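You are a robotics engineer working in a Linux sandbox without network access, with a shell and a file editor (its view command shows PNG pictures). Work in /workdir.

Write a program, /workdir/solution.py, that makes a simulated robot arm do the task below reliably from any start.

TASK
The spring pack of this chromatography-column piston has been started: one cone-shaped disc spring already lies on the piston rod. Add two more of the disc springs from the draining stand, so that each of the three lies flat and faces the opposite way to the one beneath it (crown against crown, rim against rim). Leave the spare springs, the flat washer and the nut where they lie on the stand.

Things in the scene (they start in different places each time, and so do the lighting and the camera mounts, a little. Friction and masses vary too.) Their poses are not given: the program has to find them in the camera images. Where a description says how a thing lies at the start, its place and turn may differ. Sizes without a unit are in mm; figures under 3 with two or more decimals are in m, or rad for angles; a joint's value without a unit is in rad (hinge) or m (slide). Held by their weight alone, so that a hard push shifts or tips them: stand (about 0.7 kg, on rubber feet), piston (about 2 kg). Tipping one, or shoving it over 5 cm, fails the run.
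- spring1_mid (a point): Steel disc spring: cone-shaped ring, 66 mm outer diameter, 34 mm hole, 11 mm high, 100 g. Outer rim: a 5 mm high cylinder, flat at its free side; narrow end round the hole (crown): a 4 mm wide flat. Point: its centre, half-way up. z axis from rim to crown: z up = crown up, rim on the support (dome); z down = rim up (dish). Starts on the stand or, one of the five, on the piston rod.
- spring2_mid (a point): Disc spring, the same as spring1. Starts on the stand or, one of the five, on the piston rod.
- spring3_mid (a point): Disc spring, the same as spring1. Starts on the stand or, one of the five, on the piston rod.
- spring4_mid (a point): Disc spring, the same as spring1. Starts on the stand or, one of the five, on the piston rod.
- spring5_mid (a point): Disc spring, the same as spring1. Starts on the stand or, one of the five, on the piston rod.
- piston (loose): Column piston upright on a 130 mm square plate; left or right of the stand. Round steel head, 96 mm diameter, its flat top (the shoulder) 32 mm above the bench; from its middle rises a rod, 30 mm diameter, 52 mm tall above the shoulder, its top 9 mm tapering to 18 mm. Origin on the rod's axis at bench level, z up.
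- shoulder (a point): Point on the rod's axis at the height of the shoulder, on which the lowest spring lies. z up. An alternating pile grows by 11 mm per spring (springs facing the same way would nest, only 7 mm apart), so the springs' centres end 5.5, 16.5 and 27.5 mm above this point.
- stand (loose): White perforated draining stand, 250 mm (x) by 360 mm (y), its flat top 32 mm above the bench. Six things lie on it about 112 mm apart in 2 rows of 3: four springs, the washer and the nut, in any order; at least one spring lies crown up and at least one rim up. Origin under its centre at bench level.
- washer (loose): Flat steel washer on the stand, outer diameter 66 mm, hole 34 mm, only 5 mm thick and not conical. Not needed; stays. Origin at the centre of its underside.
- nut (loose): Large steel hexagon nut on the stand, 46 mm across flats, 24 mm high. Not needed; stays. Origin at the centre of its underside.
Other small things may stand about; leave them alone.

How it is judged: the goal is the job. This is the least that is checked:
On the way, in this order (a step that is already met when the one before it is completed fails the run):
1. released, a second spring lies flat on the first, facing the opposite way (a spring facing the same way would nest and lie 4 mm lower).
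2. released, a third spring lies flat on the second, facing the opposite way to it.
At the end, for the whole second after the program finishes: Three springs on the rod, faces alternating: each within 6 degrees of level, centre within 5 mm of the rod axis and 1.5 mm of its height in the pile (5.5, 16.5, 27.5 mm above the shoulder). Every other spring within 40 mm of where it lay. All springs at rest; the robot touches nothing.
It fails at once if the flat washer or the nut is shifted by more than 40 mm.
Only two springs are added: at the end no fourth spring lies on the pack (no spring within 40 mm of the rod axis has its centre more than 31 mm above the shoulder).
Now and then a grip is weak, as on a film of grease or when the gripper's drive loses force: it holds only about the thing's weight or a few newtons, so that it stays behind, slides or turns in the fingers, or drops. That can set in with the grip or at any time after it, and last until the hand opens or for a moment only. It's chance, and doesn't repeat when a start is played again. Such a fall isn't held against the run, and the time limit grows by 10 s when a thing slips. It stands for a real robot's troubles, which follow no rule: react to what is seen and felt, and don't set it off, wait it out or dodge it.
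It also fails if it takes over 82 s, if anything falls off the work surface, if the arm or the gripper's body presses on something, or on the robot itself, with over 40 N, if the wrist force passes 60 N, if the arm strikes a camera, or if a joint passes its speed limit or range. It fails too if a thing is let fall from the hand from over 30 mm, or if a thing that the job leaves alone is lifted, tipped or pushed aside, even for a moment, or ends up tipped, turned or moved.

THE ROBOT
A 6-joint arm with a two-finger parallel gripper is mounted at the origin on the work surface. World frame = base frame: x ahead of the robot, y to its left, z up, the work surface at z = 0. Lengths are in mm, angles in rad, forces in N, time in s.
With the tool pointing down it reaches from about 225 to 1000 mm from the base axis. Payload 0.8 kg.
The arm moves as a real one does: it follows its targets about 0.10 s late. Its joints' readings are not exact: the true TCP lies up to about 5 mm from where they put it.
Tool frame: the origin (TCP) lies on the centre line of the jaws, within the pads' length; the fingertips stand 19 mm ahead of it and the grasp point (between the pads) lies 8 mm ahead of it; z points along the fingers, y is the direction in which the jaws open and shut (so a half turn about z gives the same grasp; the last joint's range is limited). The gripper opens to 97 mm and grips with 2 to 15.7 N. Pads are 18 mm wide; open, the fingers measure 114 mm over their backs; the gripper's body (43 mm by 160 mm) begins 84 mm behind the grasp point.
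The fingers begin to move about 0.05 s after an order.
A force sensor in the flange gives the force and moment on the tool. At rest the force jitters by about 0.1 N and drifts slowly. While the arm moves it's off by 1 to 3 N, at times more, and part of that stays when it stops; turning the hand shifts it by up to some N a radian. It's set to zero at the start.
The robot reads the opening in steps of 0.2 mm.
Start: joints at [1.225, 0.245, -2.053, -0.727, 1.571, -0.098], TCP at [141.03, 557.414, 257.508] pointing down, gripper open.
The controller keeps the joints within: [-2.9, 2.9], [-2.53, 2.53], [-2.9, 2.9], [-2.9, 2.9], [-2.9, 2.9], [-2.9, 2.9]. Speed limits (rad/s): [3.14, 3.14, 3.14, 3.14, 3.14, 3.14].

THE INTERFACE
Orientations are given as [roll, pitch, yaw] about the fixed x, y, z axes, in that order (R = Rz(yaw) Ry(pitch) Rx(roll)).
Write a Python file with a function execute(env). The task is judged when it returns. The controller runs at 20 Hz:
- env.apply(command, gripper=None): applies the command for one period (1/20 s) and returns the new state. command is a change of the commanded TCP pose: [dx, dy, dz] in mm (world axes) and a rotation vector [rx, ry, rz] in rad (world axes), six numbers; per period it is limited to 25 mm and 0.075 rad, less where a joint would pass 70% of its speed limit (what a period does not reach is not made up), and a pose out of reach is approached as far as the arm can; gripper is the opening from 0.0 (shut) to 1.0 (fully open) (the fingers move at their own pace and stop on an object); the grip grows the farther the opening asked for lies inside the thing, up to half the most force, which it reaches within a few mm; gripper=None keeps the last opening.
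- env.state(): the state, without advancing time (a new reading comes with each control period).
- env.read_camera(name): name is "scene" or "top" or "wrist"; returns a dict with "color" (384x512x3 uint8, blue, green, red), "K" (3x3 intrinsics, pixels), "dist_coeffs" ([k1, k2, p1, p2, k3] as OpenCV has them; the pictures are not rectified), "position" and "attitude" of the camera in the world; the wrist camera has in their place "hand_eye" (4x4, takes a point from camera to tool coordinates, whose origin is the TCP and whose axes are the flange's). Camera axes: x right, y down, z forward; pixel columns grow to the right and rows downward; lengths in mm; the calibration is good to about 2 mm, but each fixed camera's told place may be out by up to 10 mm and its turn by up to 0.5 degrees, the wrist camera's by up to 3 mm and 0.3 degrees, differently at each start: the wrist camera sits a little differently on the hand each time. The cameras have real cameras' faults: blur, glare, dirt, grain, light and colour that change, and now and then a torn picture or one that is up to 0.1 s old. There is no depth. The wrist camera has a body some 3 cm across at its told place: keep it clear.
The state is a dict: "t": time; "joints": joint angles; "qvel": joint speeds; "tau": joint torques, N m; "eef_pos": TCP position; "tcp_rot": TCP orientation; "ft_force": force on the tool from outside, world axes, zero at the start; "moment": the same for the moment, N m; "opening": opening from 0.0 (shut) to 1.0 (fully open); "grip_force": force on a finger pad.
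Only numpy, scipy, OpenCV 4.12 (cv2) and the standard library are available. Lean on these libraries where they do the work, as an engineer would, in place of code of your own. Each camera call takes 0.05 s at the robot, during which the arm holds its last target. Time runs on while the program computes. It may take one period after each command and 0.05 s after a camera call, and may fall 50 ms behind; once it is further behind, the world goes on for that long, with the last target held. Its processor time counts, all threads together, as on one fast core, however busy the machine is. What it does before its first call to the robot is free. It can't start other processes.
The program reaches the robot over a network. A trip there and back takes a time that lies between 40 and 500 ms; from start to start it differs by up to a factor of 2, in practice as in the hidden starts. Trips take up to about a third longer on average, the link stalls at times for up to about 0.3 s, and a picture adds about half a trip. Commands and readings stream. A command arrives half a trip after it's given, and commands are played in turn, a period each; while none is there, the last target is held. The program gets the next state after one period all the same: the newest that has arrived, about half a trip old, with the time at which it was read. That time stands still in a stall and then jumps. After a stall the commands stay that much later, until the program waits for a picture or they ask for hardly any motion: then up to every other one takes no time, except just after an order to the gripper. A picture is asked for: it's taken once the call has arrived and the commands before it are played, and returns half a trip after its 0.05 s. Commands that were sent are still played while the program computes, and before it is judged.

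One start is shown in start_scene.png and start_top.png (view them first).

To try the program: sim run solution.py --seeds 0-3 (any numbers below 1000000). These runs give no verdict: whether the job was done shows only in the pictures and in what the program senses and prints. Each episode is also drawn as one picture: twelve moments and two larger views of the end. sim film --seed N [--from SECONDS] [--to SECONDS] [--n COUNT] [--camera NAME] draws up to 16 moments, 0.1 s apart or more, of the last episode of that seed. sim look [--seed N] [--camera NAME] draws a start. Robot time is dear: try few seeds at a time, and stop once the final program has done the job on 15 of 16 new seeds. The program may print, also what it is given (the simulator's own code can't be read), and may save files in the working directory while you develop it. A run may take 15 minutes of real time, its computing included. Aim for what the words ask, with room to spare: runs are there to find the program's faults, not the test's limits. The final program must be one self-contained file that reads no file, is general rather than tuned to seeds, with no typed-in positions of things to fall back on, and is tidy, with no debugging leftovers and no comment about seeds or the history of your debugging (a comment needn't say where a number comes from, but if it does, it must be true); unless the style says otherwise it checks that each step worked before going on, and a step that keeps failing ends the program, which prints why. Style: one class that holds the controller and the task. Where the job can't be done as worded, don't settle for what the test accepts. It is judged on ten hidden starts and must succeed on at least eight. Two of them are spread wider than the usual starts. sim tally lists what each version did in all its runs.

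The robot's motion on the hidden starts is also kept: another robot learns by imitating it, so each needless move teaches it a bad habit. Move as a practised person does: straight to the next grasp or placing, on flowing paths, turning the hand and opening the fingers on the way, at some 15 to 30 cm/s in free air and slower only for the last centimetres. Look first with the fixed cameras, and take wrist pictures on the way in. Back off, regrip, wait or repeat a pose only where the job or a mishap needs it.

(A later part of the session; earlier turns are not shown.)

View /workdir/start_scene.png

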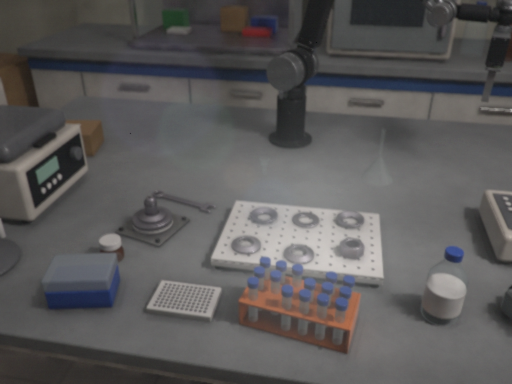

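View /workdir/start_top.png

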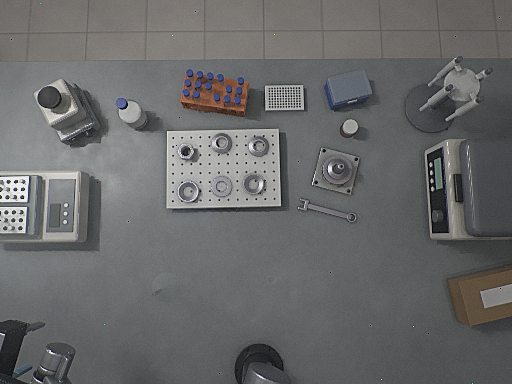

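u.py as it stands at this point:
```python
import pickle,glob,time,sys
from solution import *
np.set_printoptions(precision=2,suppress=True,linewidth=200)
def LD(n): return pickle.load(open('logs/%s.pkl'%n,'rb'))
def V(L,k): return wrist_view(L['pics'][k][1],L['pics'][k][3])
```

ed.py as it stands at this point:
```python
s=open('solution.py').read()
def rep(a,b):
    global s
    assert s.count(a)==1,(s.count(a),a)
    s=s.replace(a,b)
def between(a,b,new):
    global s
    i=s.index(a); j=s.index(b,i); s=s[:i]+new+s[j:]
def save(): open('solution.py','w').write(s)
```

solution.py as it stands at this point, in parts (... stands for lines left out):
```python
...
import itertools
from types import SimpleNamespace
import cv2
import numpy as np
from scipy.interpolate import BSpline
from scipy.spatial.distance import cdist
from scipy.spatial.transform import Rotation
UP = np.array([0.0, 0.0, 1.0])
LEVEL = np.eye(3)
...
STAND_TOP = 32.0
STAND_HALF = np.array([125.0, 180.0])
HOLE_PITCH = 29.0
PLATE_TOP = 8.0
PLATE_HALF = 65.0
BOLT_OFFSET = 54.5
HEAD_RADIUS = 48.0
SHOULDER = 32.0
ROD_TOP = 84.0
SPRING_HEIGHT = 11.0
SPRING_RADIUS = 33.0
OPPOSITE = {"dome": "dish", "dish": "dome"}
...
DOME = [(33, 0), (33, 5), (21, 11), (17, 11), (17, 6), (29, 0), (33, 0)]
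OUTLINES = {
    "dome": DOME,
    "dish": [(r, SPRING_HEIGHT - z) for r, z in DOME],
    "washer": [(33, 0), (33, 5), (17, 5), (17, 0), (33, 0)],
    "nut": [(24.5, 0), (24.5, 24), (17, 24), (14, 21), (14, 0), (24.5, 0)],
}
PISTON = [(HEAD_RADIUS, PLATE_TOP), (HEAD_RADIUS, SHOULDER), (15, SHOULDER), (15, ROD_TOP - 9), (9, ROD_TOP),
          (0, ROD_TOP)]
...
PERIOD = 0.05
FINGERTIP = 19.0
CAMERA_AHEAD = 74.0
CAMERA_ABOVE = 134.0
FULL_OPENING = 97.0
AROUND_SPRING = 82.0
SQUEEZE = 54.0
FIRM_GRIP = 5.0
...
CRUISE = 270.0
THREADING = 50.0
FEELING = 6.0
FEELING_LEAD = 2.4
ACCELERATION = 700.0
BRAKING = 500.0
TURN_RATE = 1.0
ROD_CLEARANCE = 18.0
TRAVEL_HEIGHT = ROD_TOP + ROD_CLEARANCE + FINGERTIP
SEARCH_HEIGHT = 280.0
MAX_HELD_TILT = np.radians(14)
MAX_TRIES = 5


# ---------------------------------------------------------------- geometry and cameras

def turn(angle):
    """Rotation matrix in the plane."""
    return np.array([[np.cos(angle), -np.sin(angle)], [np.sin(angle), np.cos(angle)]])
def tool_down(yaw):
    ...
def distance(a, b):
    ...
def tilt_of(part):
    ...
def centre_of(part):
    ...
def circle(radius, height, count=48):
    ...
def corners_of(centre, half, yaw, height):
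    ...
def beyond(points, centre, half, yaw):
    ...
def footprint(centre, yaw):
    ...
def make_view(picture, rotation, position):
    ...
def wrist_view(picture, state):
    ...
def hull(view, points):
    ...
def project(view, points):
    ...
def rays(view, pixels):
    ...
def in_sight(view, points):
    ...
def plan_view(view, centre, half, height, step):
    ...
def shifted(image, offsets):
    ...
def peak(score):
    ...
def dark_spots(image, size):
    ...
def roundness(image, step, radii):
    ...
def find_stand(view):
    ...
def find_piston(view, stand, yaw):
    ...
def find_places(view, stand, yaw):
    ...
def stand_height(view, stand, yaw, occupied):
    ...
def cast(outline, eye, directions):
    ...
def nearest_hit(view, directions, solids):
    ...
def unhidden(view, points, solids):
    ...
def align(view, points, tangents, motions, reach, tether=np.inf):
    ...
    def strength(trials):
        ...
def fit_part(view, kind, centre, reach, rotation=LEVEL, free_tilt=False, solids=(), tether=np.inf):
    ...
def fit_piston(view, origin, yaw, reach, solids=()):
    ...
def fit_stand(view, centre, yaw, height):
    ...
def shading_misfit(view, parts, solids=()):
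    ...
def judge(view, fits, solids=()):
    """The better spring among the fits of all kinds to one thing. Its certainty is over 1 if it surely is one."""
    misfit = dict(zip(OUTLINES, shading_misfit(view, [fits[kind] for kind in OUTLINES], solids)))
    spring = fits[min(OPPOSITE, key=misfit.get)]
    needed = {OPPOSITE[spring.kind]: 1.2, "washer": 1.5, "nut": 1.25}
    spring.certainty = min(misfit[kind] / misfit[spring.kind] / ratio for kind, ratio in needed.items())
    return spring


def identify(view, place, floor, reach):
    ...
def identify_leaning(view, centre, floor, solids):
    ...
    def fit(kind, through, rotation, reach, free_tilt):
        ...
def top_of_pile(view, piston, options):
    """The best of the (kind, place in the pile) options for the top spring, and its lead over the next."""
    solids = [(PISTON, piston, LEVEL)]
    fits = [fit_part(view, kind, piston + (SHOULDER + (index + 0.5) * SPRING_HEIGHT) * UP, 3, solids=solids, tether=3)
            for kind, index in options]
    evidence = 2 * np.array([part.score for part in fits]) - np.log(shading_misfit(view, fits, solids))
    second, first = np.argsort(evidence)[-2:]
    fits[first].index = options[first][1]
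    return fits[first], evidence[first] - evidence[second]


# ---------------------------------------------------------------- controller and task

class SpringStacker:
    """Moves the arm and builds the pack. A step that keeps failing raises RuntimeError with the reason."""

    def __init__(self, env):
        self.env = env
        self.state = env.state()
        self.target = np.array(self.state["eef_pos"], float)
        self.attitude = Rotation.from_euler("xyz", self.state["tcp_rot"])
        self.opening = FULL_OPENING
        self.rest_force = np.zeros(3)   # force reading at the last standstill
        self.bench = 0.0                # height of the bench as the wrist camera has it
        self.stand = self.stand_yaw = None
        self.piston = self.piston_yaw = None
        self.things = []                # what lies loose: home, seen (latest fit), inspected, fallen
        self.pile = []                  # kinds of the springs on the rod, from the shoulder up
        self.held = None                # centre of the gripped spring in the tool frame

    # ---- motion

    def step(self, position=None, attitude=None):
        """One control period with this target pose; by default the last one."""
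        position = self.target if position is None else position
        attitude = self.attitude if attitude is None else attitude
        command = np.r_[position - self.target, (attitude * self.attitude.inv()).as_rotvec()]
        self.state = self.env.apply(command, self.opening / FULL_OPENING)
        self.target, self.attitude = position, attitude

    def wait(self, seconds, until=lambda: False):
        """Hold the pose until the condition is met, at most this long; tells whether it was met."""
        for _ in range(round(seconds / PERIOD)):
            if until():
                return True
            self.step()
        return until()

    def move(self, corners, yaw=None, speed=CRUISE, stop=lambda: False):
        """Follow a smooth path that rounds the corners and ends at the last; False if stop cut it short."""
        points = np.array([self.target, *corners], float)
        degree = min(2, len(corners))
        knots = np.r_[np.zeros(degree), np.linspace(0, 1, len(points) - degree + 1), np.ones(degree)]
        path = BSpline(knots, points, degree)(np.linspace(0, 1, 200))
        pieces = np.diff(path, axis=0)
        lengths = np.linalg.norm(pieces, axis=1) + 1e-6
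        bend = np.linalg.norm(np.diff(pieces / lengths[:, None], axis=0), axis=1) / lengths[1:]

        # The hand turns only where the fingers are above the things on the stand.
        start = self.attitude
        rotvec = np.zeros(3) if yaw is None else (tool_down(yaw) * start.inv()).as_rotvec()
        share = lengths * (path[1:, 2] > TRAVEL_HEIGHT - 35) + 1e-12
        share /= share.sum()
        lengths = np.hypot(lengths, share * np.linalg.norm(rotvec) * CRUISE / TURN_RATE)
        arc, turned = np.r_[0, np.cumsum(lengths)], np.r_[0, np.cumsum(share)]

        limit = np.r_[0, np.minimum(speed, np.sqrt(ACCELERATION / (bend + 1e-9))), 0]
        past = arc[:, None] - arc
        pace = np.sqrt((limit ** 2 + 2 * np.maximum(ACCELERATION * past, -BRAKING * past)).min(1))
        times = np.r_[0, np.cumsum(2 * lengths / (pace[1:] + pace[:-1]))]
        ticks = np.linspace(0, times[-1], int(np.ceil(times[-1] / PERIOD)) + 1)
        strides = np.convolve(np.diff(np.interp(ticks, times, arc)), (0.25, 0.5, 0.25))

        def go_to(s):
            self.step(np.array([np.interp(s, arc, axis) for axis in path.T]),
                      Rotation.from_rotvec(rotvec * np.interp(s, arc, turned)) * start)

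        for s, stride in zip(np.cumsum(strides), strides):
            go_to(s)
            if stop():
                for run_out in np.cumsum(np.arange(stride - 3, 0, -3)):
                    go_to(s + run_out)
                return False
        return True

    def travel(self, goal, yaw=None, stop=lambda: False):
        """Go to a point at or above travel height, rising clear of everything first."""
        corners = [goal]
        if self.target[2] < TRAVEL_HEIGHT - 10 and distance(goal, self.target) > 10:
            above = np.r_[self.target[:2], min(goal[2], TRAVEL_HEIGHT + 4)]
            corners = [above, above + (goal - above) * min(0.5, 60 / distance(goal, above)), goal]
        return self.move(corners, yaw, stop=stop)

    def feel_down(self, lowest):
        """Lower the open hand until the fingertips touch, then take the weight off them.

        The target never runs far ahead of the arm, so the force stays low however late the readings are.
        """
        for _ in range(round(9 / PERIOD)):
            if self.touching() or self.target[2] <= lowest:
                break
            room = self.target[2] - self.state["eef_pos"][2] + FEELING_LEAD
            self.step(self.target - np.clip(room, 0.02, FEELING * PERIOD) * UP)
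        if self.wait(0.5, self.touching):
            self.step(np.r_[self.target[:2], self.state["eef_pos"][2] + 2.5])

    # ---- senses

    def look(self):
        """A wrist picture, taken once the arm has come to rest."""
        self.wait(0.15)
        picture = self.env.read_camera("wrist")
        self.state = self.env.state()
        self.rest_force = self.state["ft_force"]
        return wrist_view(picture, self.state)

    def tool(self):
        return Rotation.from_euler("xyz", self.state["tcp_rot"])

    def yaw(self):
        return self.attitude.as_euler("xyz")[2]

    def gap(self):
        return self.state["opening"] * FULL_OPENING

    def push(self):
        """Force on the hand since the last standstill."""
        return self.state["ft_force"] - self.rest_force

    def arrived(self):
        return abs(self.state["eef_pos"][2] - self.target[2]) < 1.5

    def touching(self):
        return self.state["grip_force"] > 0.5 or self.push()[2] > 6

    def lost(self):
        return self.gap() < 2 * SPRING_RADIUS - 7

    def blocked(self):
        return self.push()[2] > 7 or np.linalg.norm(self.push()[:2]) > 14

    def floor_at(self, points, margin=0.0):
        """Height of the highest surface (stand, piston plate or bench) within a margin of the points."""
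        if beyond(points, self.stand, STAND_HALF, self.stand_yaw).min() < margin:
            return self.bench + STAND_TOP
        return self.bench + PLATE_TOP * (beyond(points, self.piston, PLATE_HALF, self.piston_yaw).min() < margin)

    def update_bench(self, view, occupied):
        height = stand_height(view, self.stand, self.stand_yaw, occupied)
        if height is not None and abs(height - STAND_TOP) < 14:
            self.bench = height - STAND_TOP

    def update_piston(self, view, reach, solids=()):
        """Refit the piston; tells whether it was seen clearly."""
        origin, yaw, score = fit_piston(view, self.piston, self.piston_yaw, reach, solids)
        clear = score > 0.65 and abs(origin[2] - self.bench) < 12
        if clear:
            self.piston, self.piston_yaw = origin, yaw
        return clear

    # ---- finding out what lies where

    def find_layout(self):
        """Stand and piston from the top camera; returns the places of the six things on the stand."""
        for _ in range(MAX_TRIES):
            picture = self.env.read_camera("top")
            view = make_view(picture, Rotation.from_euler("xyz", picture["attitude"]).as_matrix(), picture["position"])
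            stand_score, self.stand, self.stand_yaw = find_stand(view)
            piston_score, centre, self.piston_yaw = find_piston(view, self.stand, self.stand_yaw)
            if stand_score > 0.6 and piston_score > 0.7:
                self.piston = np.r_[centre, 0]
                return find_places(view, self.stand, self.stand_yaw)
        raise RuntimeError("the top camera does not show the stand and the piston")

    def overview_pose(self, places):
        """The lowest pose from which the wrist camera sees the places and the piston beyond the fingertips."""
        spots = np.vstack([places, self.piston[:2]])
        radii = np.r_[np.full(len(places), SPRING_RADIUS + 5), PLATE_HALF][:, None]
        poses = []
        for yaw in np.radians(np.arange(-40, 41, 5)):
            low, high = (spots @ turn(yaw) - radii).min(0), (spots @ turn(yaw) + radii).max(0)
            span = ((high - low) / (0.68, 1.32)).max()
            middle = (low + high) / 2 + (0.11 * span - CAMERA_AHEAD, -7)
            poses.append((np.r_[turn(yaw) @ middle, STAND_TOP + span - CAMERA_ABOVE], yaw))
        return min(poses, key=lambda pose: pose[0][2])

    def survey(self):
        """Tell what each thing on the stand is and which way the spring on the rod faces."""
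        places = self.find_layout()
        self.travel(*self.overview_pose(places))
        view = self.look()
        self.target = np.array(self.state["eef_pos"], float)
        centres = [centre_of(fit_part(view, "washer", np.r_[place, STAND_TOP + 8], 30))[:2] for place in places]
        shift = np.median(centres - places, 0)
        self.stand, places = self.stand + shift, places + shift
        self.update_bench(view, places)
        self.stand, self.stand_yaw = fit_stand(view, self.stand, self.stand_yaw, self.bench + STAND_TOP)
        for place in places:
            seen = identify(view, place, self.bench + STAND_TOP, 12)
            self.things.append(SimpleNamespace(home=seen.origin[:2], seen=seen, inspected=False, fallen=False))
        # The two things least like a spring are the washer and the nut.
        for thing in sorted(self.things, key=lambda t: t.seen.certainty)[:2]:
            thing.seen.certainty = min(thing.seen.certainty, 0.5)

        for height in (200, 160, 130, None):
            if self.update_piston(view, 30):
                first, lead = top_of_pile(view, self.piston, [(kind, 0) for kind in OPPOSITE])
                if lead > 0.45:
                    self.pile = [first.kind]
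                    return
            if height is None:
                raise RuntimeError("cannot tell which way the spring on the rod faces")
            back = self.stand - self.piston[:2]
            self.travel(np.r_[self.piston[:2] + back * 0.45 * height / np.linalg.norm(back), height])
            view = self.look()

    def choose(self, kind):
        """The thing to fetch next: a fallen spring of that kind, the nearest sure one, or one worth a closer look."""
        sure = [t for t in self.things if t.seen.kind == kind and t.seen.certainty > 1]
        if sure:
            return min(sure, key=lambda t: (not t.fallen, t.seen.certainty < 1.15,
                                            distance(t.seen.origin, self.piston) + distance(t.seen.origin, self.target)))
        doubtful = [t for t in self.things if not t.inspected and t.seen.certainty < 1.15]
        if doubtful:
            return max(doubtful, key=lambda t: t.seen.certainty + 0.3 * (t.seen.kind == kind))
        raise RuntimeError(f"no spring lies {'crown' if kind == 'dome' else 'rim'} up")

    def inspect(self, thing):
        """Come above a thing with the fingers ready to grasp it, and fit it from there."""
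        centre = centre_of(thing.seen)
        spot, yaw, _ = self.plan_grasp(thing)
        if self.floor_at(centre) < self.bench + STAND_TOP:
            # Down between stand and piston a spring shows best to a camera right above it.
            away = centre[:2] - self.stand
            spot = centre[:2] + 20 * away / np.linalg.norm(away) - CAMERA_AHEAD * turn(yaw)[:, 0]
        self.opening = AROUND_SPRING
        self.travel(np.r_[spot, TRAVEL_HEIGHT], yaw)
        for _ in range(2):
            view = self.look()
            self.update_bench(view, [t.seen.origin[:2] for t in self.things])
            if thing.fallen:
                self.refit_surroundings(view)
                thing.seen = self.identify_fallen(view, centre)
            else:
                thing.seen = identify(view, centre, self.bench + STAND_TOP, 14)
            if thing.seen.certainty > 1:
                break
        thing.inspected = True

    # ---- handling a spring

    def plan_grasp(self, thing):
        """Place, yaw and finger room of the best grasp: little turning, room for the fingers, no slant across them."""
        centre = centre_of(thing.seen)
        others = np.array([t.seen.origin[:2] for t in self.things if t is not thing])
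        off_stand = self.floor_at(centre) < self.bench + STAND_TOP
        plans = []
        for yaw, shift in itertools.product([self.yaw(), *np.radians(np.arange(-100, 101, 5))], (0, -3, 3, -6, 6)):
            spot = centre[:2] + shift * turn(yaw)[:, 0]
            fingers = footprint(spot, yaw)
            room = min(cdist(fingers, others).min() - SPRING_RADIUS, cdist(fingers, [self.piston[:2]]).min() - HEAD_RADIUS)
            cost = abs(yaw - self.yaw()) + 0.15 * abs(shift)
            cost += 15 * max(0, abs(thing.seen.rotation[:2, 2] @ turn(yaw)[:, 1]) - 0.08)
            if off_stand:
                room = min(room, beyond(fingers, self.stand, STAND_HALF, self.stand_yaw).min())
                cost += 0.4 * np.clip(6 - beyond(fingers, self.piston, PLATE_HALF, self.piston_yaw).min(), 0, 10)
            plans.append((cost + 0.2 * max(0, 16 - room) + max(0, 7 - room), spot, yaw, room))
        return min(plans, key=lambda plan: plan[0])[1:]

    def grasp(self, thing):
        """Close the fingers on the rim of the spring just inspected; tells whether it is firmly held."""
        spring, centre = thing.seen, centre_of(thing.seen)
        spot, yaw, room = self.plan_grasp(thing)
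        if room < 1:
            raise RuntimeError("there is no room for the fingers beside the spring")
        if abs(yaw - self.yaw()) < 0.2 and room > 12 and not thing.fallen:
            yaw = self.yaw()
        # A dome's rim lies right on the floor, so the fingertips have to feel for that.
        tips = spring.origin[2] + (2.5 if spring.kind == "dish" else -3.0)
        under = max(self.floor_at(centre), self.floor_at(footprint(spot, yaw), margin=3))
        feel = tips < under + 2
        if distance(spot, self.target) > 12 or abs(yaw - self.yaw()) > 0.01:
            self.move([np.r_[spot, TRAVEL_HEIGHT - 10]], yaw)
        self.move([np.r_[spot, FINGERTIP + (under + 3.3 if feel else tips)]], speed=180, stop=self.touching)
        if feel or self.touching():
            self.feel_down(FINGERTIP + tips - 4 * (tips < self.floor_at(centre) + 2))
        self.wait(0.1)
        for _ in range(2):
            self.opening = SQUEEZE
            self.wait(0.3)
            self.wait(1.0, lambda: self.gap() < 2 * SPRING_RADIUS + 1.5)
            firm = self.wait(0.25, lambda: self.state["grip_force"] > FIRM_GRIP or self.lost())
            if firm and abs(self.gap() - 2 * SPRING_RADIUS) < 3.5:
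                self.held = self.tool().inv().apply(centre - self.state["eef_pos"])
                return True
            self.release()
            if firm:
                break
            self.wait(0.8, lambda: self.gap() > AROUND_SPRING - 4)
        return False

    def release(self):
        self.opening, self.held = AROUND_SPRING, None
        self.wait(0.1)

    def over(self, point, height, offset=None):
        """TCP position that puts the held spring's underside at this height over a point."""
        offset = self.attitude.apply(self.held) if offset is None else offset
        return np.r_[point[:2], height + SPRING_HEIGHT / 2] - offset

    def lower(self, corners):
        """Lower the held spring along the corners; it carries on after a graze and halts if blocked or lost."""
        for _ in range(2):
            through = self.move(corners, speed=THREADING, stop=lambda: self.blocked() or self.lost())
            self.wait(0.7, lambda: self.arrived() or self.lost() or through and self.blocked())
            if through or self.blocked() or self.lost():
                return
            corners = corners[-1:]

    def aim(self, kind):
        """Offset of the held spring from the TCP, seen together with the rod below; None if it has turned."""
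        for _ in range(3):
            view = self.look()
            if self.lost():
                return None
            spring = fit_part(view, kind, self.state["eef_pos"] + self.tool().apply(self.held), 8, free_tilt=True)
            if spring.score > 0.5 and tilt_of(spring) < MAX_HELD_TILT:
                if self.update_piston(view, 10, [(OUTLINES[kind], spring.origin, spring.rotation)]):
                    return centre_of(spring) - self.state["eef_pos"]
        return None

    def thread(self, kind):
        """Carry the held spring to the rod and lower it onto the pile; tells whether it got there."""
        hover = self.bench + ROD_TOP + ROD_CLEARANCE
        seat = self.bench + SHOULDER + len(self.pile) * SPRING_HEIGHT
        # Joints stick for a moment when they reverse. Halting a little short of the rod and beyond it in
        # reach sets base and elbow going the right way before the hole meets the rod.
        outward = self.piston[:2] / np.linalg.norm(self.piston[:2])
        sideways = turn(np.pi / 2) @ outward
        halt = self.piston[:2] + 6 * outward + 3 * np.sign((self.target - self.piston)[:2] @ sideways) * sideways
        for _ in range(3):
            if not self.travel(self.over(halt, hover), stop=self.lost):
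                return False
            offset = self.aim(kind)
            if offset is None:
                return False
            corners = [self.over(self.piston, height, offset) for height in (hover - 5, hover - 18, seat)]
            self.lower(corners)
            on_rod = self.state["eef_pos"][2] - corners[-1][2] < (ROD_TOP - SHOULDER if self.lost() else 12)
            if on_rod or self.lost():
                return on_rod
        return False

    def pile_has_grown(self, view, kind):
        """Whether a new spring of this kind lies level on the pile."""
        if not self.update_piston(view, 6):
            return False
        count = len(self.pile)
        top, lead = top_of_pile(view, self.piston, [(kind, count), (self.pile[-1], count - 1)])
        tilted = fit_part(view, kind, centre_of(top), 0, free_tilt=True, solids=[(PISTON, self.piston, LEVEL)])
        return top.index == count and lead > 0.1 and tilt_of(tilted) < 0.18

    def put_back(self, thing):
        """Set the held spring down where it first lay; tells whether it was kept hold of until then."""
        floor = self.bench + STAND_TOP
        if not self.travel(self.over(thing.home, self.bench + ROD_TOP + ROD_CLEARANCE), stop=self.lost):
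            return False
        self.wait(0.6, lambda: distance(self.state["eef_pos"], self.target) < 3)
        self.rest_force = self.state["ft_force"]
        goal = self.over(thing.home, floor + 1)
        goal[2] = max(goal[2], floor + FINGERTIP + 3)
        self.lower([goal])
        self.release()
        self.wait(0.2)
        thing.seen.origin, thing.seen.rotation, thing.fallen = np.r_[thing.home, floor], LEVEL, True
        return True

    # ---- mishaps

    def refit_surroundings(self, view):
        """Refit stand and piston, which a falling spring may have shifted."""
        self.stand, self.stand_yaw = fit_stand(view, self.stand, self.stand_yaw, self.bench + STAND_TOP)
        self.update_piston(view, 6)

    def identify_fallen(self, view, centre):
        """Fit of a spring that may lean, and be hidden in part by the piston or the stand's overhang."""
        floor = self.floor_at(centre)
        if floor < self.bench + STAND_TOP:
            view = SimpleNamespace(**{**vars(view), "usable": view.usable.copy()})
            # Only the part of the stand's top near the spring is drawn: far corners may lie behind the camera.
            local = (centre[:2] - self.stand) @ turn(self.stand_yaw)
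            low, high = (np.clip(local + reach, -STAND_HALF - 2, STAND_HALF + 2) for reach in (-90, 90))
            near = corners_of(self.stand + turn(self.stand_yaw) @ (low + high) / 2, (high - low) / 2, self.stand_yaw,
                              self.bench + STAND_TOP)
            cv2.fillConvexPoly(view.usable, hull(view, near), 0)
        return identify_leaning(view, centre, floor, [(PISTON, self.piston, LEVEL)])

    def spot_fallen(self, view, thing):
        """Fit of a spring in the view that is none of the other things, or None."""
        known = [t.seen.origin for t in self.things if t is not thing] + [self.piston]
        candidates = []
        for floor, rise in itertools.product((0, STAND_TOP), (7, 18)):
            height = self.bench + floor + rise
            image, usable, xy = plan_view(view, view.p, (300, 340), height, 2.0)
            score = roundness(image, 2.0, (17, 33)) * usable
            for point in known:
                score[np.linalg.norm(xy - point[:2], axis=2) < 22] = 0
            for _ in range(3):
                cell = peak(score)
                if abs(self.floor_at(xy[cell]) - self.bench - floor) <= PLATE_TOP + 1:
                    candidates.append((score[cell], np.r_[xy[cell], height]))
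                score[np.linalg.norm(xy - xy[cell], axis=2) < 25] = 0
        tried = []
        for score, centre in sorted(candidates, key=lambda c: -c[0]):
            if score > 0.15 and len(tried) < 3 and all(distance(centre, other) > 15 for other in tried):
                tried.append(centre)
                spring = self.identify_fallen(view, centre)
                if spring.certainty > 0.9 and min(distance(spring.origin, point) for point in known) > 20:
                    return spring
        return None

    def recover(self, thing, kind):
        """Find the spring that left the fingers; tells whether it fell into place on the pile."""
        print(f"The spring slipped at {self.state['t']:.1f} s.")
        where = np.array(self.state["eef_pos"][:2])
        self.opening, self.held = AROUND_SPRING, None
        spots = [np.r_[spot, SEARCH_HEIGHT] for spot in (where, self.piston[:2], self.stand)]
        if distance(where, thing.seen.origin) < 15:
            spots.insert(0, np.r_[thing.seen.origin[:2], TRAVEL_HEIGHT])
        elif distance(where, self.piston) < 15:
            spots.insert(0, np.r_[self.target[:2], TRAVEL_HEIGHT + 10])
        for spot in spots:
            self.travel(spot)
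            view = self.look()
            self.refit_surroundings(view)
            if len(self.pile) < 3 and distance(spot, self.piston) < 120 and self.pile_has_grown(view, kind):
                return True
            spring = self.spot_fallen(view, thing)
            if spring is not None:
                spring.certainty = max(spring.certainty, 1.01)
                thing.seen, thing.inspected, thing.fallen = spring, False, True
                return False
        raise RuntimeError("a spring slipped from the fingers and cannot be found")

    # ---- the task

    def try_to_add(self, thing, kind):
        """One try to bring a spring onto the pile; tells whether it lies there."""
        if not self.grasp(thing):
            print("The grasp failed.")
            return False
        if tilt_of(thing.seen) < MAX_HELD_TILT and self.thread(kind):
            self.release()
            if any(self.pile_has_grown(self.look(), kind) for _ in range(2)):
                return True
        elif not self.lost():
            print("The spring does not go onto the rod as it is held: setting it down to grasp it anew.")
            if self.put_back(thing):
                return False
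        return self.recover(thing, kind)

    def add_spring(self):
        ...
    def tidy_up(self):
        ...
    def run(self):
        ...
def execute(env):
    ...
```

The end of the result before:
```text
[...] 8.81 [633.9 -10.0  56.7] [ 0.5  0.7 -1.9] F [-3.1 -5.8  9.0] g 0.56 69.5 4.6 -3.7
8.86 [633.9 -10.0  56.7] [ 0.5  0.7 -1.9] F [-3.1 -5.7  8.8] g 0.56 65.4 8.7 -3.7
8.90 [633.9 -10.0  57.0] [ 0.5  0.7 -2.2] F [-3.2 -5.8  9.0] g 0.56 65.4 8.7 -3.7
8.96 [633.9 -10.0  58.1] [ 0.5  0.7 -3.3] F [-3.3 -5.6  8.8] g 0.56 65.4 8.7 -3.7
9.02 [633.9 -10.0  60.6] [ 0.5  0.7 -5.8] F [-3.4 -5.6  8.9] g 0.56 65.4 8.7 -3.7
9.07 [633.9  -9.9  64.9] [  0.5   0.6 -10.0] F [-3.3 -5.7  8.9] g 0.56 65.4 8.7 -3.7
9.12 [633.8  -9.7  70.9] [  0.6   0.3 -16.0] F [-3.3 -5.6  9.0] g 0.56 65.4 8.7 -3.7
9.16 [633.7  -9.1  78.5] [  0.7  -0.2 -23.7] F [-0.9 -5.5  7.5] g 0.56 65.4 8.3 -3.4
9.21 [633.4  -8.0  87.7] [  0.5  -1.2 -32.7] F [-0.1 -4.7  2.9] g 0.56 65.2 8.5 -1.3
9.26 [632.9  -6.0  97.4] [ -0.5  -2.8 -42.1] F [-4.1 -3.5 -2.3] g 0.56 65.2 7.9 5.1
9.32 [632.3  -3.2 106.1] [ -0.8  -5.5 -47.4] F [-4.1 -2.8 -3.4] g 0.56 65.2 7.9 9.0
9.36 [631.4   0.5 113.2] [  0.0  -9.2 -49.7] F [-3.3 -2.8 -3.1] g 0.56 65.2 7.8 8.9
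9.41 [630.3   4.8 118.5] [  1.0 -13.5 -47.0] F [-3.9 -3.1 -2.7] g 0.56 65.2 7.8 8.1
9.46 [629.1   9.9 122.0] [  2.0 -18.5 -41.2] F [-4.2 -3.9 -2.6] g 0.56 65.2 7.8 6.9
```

```bash
cd /workdir; sim film --seed 15 --from 11.2 --to 18.7 --n 16 --camera scene; python3 -c "
from u import *
L=LD(934063); M=LD(695846)
ims=[p[1]['color'] for p in L['pics'][3:6]]+[M['pics'][k][1]['color'] for k in (-9,-7,-1)]
cv2.imwrite('m.png',np.vstack([np.hstack(ims[i:i+3]) for i in (0,3)]))"; ls -t pics | head -1
```

View /workdir/m.png

```text
picture: /workdir/pics/part_0_15.png
part_0_15.png
```

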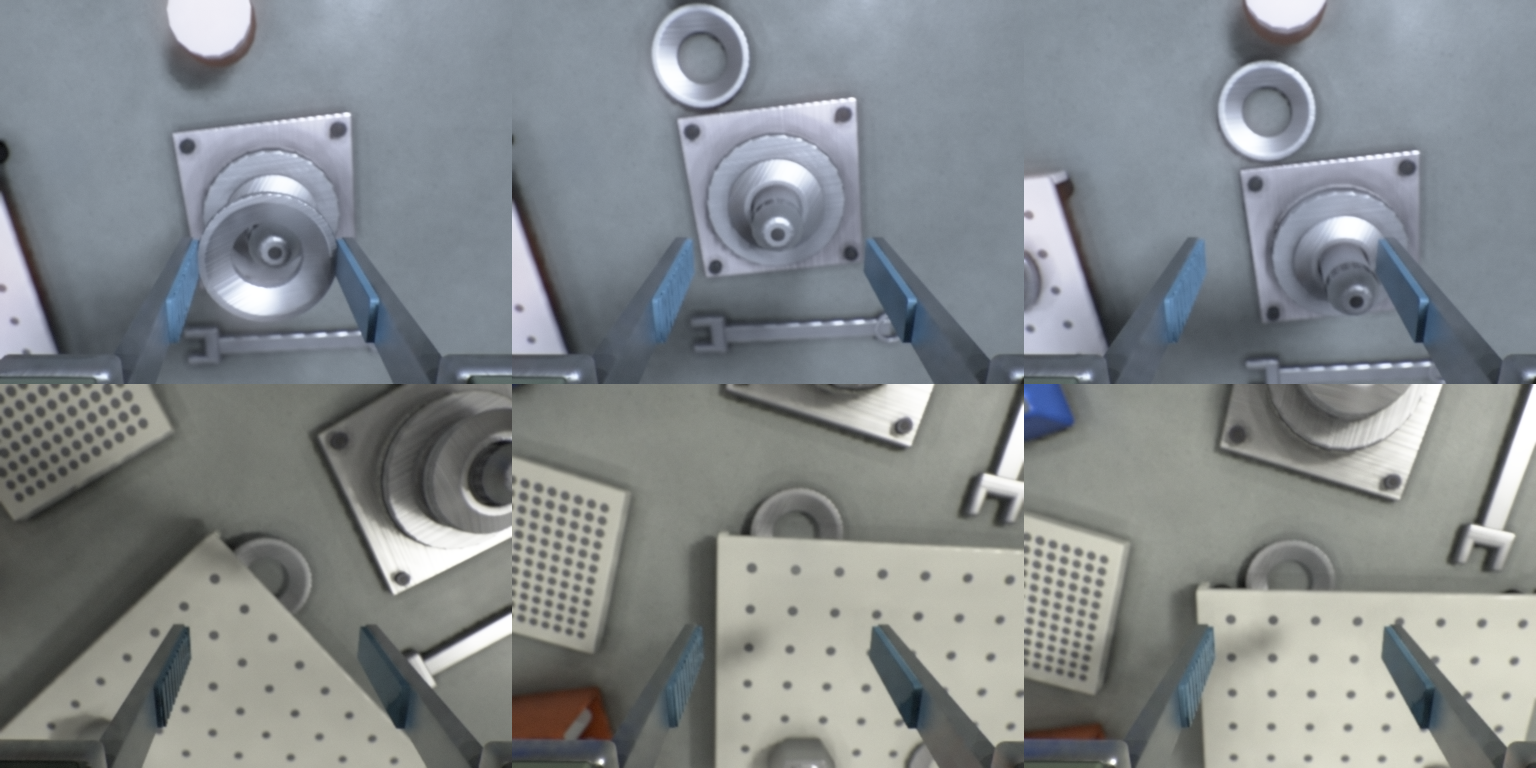

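```bash
cd /workdir; python3 - <<'E'
from ed import *
rep("halt = self.piston[:2] + 6 * outward + 3 * np.sign","halt = self.piston[:2] + 3 * outward + 2 * np.sign")
rep('''    spring.certainty = min(misfit[kind] / misfit[spring.kind] / ratio for kind, ratio in needed.items())
''','''    leads = {kind: misfit[kind] / misfit[spring.kind] / ratio for kind, ratio in needed.items()}
    spring.certainty, spring.facing = min(leads.values()), leads[OPPOSITE[spring.kind]]
''')
rep('''"""The better spring among the fits of all kinds to one thing. Its certainty is over 1 if it surely is one."""''',
'''"""The better spring among the fits of all kinds to one thing.

    Its certainty is over 1 if it surely is that spring, its facing if it surely is not the other way up.
    """''')
rep("# what lies loose: home, seen (latest fit), inspected, fallen","# what lies loose: home, seen (latest fit), on_stand, inspected, fallen")
rep("seen=seen, inspected=False","seen=seen, on_stand=True, inspected=False")
between("    def floor_at","    def update_bench",'''    def off_stand_by(self, points):
        return beyond(points, self.stand, STAND_HALF, self.stand_yaw).min()

    def off_plate_by(self, points):
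        return beyond(points, self.piston, PLATE_HALF, self.piston_yaw).min()

    def away_from_stand(self, point):
        """Outward direction of the side of the stand nearest to a point."""
        local = (point[:2] - self.stand) @ turn(self.stand_yaw)
        axis = np.argmax(np.abs(local) - STAND_HALF)
        return np.sign(local[axis]) * turn(self.stand_yaw)[:, axis]

    def floor_at(self, points, on_stand, margin=0.0):
        """Height of the stand, or else of the plate if it comes within a margin of the points, or of the bench."""
        return self.bench + (STAND_TOP if on_stand else PLATE_TOP * (self.off_plate_by(points) < margin))

''')
rep("""        if self.floor_at(centre) < self.bench + STAND_TOP:
            # Down between stand and piston a spring shows best to a camera right above it.
            away = centre[:2] - self.stand
            spot = centre[:2] + 20 * away / np.linalg.norm(away) - CAMERA_AHEAD * turn(yaw)[:, 0]
""","""        if not thing.on_stand:
            # Down between stand and piston a spring shows best to a camera nearly right above it.
            spot = centre[:2] + 40 * self.away_from_stand(centre) - CAMERA_AHEAD * turn(yaw)[:, 0]
""")
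rep("""                thing.seen = self.identify_fallen(view, centre)
""","""                thing.seen = self.identify_fallen(view, centre, thing.on_stand)
                if thing.seen.score > 0.6:
                    thing.seen.certainty = thing.seen.facing
""")
between("    def plan_grasp","    def release",'''    def plan_grasp(self, thing):
        """Place, yaw and finger room of the best grasp: little turning, room for the fingers, no slant across them."""
        centre = centre_of(thing.seen)
        others = np.array([t.seen.origin[:2] for t in self.things if t is not thing])
        yaws = [self.yaw(), *np.radians(np.arange(-100, 101, 5))]
        shifts = [0] if thing.on_stand else range(-18, 19, 3)
        plans = []
        for yaw, shift in itertools.product(yaws, shifts):
            spot = centre[:2] + shift * turn(yaw)[:, 0]
            fingers = footprint(spot, yaw)
            room = min(cdist(fingers, others).min() - SPRING_RADIUS,
                       cdist(fingers, [self.piston[:2]]).min() - HEAD_RADIUS)
            cost = abs(yaw - self.yaw()) + 0.25 * abs(shift) + 0.3 * max(0, abs(shift) - MAX_OFF_CENTRE)
            cost += 15 * max(0, abs(thing.seen.rotation[:2, 2] @ turn(yaw)[:, 1]) - 0.08)
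            if not thing.on_stand:
                room = min(cdist(fingers, [self.piston[:2]]).min() - HEAD_RADIUS, self.off_stand_by(fingers))
                cost += 0.4 * np.clip(6 - self.off_plate_by(fingers), 0, 10)
            plans.append((cost + 0.2 * max(0, 16 - room) + max(0, 7 - room), spot, yaw, room))
        return min(plans, key=lambda plan: plan[0])[1:]

    def grasp(self, thing):
        """Take the spring just inspected by its rim; tells whether it is held firmly and can be lifted."""
        spring, centre = thing.seen, centre_of(thing.seen)
        spot, yaw, room = self.plan_grasp(thing)
        if room < 1:
            raise RuntimeError("there is no room for the fingers beside the spring")
        if distance(spot, self.target) > 12 or abs(yaw - self.yaw()) > 0.2:
            self.move([np.r_[spot, self.target[2]]], yaw)

        # A dome's rim lies right on the floor, so the fingertips have to feel for that.
        tips = spring.origin[2] + (2.5 if spring.kind == "dish" else -3.0)
        fingers = footprint(spot, yaw)
        under = self.floor_at(fingers, thing.on_stand or self.off_stand_by(fingers) < 4, margin=4)
        feel = tips < under + 2
        self.move([np.r_[spot, FINGERTIP + (under + 3.3 if feel else tips)]], speed=180, stop=self.touching)
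        if feel or self.touching():
            self.feel_down(FINGERTIP + tips - 4 * (tips < self.floor_at(centre, thing.on_stand) + 2))
        self.wait(0.1)

        if self.close():
            self.held = self.tool().inv().apply(centre - self.state["eef_pos"])
            overhang = 0 if thing.on_stand else SPRING_RADIUS + 4 - self.off_stand_by(centre)
            if overhang > 0:
                pull = np.r_[overhang * self.away_from_stand(centre), 0]
                self.move([self.target + pull + 2 * UP], speed=THREADING)
                spring.origin = spring.origin + pull
            if distance(spot, centre) < MAX_OFF_CENTRE + 1:
                return True
        self.release()
        self.wait(0.2)
        return False

    def close(self):
        """Close the fingers, a second time if the grip feels weak; tells whether they grip a spring firmly."""
        for _ in range(2):
            self.opening = SQUEEZE
            self.wait(0.3)
            self.wait(1.0, lambda: self.gap() < 2 * SPRING_RADIUS + 1.5)
            if self.wait(0.3, lambda: self.state["grip_force"] > FIRM_GRIP or self.lost()):
                return not self.lost() and self.gap() < 2 * SPRING_RADIUS + 3
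            self.release()
            self.wait(0.8, lambda: self.gap() > AROUND_SPRING - 4)
        return False

''')
rep("MAX_HELD_TILT = np.radians(14)\n","MAX_HELD_TILT = np.radians(14)\nMAX_OFF_CENTRE = 6.0\n")
rep("""        thing.seen.origin, thing.seen.rotation, thing.fallen = np.r_[thing.home, floor], LEVEL, True
""","""        thing.seen.origin, thing.seen.rotation = np.r_[thing.home, floor], LEVEL
        thing.on_stand = thing.fallen = True
""")
rep("def identify_fallen(self, view, centre):","def identify_fallen(self, view, centre, on_stand):")
rep("""        floor = self.floor_at(centre)
        if floor < self.bench + STAND_TOP:
""","""        if not on_stand:
""")
rep("return identify_leaning(view, centre, floor, [(","return identify_leaning(view, centre, self.floor_at(centre, on_stand), [(")
between("    def spot_fallen","    # ---- the task",'''    def spot_fallen(self, view, thing):
        """Fits, as (spring, on_stand), to the roundest things in the view that are not known to lie there."""
        known = np.array([t.seen.origin[:2] for t in self.things if t is not thing] + [self.piston[:2]])
        candidates = []
        for on_stand, rise in itertools.product((True, False), (7, 18)):
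            height = self.bench + on_stand * STAND_TOP + rise
            image, usable, xy = plan_view(view, view.p, (300, 340), height, 2.0)
            off_stand = beyond(xy, self.stand, STAND_HALF, self.stand_yaw)
            possible = usable & (off_stand < 0 if on_stand else off_stand > -15)
            possible &= cdist(xy.reshape(-1, 2), known).min(1).reshape(usable.shape) > 22
            score = roundness(image, 2.0, (17, 33)) * possible
            for _ in range(2):
                cell = peak(score)
                candidates.append((score[cell], np.r_[xy[cell], height], on_stand))
                score[np.linalg.norm(xy - xy[cell], axis=2) < 25] = 0
        tried = []
        for score, centre, on_stand in sorted(candidates, key=lambda c: -c[0]):
            if score > 0.12 and len(tried) < 3 and all(np.linalg.norm(centre - other) > 20 for other in tried):
                tried.append(centre)
                spring = self.identify_fallen(view, centre, on_stand)
                if spring.score > 0.6 and cdist(known, [spring.origin[:2]]).min() > 20:
                    yield spring, on_stand

    def recover(self, thing, kind):
        """Find the spring that left the fingers; tells whether it fell into place on the pile."""
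        print(f"The spring left the fingers at {self.state['t']:.1f} s.")
        where = np.array(self.state["eef_pos"][:2])
        self.opening, self.held = AROUND_SPRING, None
        spots = [np.r_[spot, SEARCH_HEIGHT] for spot in (where, self.piston[:2], self.stand)]
        if distance(where, thing.seen.origin) < 15:
            spots.insert(0, np.r_[thing.seen.origin[:2], TRAVEL_HEIGHT])
        elif distance(where, self.piston) < 15:
            spots[:1] = [np.r_[self.target[:2], TRAVEL_HEIGHT + 10]]
        sightings = []
        for spot in spots:
            self.travel(spot)
            view = self.look()
            self.refit_surroundings(view)
            if len(self.pile) < 3 and distance(spot, self.piston) < 120 and self.pile_has_grown(view, kind):
                return True
            for spring, on_stand in self.spot_fallen(view, thing):
                sightings.append((spring, on_stand))
                if spring.certainty > 1.05:
                    break
            else:
                continue
            break
        sightings = [s for s in sightings if s[0].certainty > 0.75 and s[0].facing > 0.9]
        if not sightings:
            raise RuntimeError("a spring slipped from the fingers and cannot be found")
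        thing.seen, thing.on_stand = max(sightings, key=lambda s: s[0].certainty + s[0].score)
        thing.inspected, thing.fallen = False, True
        if thing.seen.certainty <= 1:
            self.inspect(thing)
        return False

''')
rep("""            for spring, on_stand in self.spot_fallen(view, thing):
                sightings.append((spring, on_stand))
                if spring.certainty > 1.05:
                    break
            else:
                continue
            break
""","""            sightings += self.spot_fallen(view, thing)
            if any(spring.certainty > 1.05 for spring, _ in sightings):
                break
""")
rep("""                    yield spring, on_stand
""","""                    yield spring, on_stand
                    if spring.certainty > 1.05:
                        return
""")
rep('''            room = min(cdist(fingers, others).min() - SPRING_RADIUS,
                       cdist(fingers, [self.piston[:2]]).min() - HEAD_RADIUS)
''','')
rep('''            if not thing.on_stand:
                room = min(cdist''','''            if thing.on_stand:
                room = cdist(fingers, others).min() - SPRING_RADIUS
            else:
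                room = min(cdist''')
rep('''            print("The grasp failed.")\n''','''            print("The spring is not held well enough: taking it anew.")\n''')
save()
E
cat > fn.sh <<'E'
run(){ (cat solution.py; echo "WHICH=$2; AT=$3"; cat fault.py harness.py) > devf.py; echo "== which $2 at $3"; sim run devf.py --seeds $1 | grep -v -e fit_piston -e 'seg peak' | awk '/ grasp /{p=1} p||/^seed|peaks/'; }
E
. fn.sh; run 11 1 26; run 9 1 17; run 15 1 42
```

```text
== which 1 at 26
seed 11: ran (43.46 s, 2.18 s of it while the program computed)
  peaks (forces smoothed over 0.04 s; joint_speed as a share of its limit): {'wrist_N': 9.83, 'joint_speed': 0.34}
      8.2 grasp True held [-0.2 -0.3 16. ] gap 65.2 gf 7.9 push [ 0.4 -0.  -0.1] bench 1.8 yaw -0.26
    INJECT 9.525
      10.4 aim None tool None
      10.4 thread False push [0. 0. 0.] dz 0.2
    The spring left the fingers at 10.4 s.
        top_of_pile dome 0 lead 1.52 s=1.05 [ 0.3 -2.2]
        identify_leaning dome c=0.72 s=0.82 [ 713.6 -310.7   26.2] tilt 42
        identify_leaning dish c=1.09 s=0.82 [589.  -82.3   7.3] tilt 0
        identify_leaning dish c=1.14 s=1.05 [584.4 -73.7   7.4] tilt 0
      24.4 grasp False held None gap 70.0 gf 0.0 push [-0.2  0.3 -0.2] bench 1.9 yaw -1.75
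    The spring is not held well enough: taking it anew.
        identify_leaning dish c=1.54 s=1.18 [ 577.7 -112.8    8. ] tilt 0
      28.8 grasp True held [-0.1 -0.9 16.1] gap 65.4 gf 7.8 push [-0.2  0.9  0.6] bench 2.5 yaw -1.75
      30.7 aim [ -1.5   0.  -16.1] tool [ 0.2  1.5 16.1]
      32.3 thread True push [ 0.  -1.1 -0.2] dz 0.7
        top_of_pile dish 1 lead 0.68 s=0.76 [ 0.3 -0.1]
        identify dome c=1.70 s=0.95 [654.1   3.1  40. ] tilt 0
      37.0 grasp True held [-0.   0.6 15.3] gap 65.4 gf 8.3 push [ 4.  -1.4  4.6] bench 2.5 yaw -1.75
      39.3 aim [ -1.2   0.6 -15.3] tool [-0.4  1.3 15.3]
      40.7 thread True push [-0.3 -0.2 -0.4] dz 0.5
        top_of_pile dome 2 lead 1.48 s=0.92 [ 0.5 -0.4]
    Done: the pack is dome, dish, dome.
    /workdir/logs/695299.pkl
seed 11 drawn, picture: /workdir/pics/film_30_11.png
1 run
== which 1 at 17
seed 9: ran (41.48 s, 2.31 s of it while the program computed)
  peaks (forces smoothed over 0.04 s; joint_speed as a share of its limit): {'wrist_N': 14.85, 'joint_speed': 0.3}
      9.2 grasp True held [-0.7  0.1 13.6] gap 65.4 gf 8.8 push [ 0.4 -2.3  9.9] bench 3.7 yaw 0.17
    INJECT 10.0583
      10.6 thread False push [ 0.8 -0.2 -1.5] dz -1.5
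    The spring left the fingers at 10.6 s.
        top_of_pile dish 0 lead 0.75 s=0.85 [0.6 0. ]
        identify_leaning dome c=1.40 s=1.40 [610.   92.8   9.2] tilt 0
        identify_leaning dome c=1.34 s=1.25 [604.4  95.8   9.2] tilt 0
      18.9 grasp True held [-0.1  0.4 13.5] gap 65.4 gf 8.2 push [4.4 1.7 6.3] bench 3.7 yaw -1.05
      19.5 thread False push [ 0.4 -0.5 -0.8] dz -43.0
    The spring left the fingers at 19.5 s.
        top_of_pile dish 0 lead 0.69 s=0.74 [ 0.4 -0.7]
        identify_leaning dome c=1.37 s=1.34 [600.2  83.1  14.8] tilt 9
        identify_leaning dome c=1.96 s=1.26 [599.8  84.6   9.2] tilt 0
      26.1 grasp True held [ 0.   0.4 13.5] gap 65.4 gf 8.0 push [5.6 1.8 6. ] bench 3.7 yaw -1.22
      28.0 aim [ -2.2   1.2 -13.5] tool [-1.9  1.7 13.5]
      29.6 thread True push [0.4 0.1 1.3] dz 0.8
        top_of_pile dome 1 lead 1.75 s=1.20 [ 0.2 -0.5]
        identify dish c=1.42 s=1.00 [ 509.  -243.1   42.7] tilt 0
      34.4 grasp True held [-0.4  0.5 15.9] gap 64.7 gf 7.8 push [ 0.1 -0.7  0.7] bench 5.2 yaw -1.22
      37.4 aim [ -2.1   0.3 -15.9] tool [-1.1  1.8 15.9]
      38.7 thread True push [ 0.3  0.5 -0.4] dz 1.2
        top_of_pile dish 2 lead 1.73 s=1.07 [0.1 0.4]
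    Done: the pack is dish, dome, dish.
    /workdir/logs/681452.pkl
seed 9 drawn, picture: /workdir/pics/film_31_9.png
1 run
== which 1 at 42
seed 15: ran (25.63 s, 0.45 s of it while the program computed)
  peaks (forces smoothed over 0.04 s; joint_speed as a share of its limit): {'wrist_N': 17.35, 'joint_speed': 0.31}
      8.3 grasp True held [-0.2  0.1 16.1] gap 64.9 gf 7.9 push [-0.2 -0.2 -0.6] bench 4.9 yaw -0.26
      10.9 aim [  0.9   2.1 -16.1] tool [ 0.3 -2.2 16.1]
    INJECT 10.9333
      11.7 thread True push [-0.6 -0.2  1.8] dz 22.5
        top_of_pile dish 1 lead 0.94 s=0.81 [-1.4 -0.8]
        identify dome c=1.76 s=1.00 [430.8 126.3  41.8] tilt 0
      18.1 grasp True held [ 1.6 -0.3 12.6] gap 65.0 gf 8.0 push [1.  1.7 1.8] bench 4.3 yaw -0.26
      21.1 aim [  1.    2.4 -12.6] tool [ 0.3 -2.6 12.6]
      22.5 thread True push [0.6 0.2 0.5] dz 0.7
        top_of_pile dome 2 lead 1.45 s=0.74 [ 0.1 -0.7]
    Done: the pack is dome, dish, dome.
    /workdir/logs/934547.pkl
seed 15 drawn, picture: /workdir/pics/film_32_15.png
1 run
```

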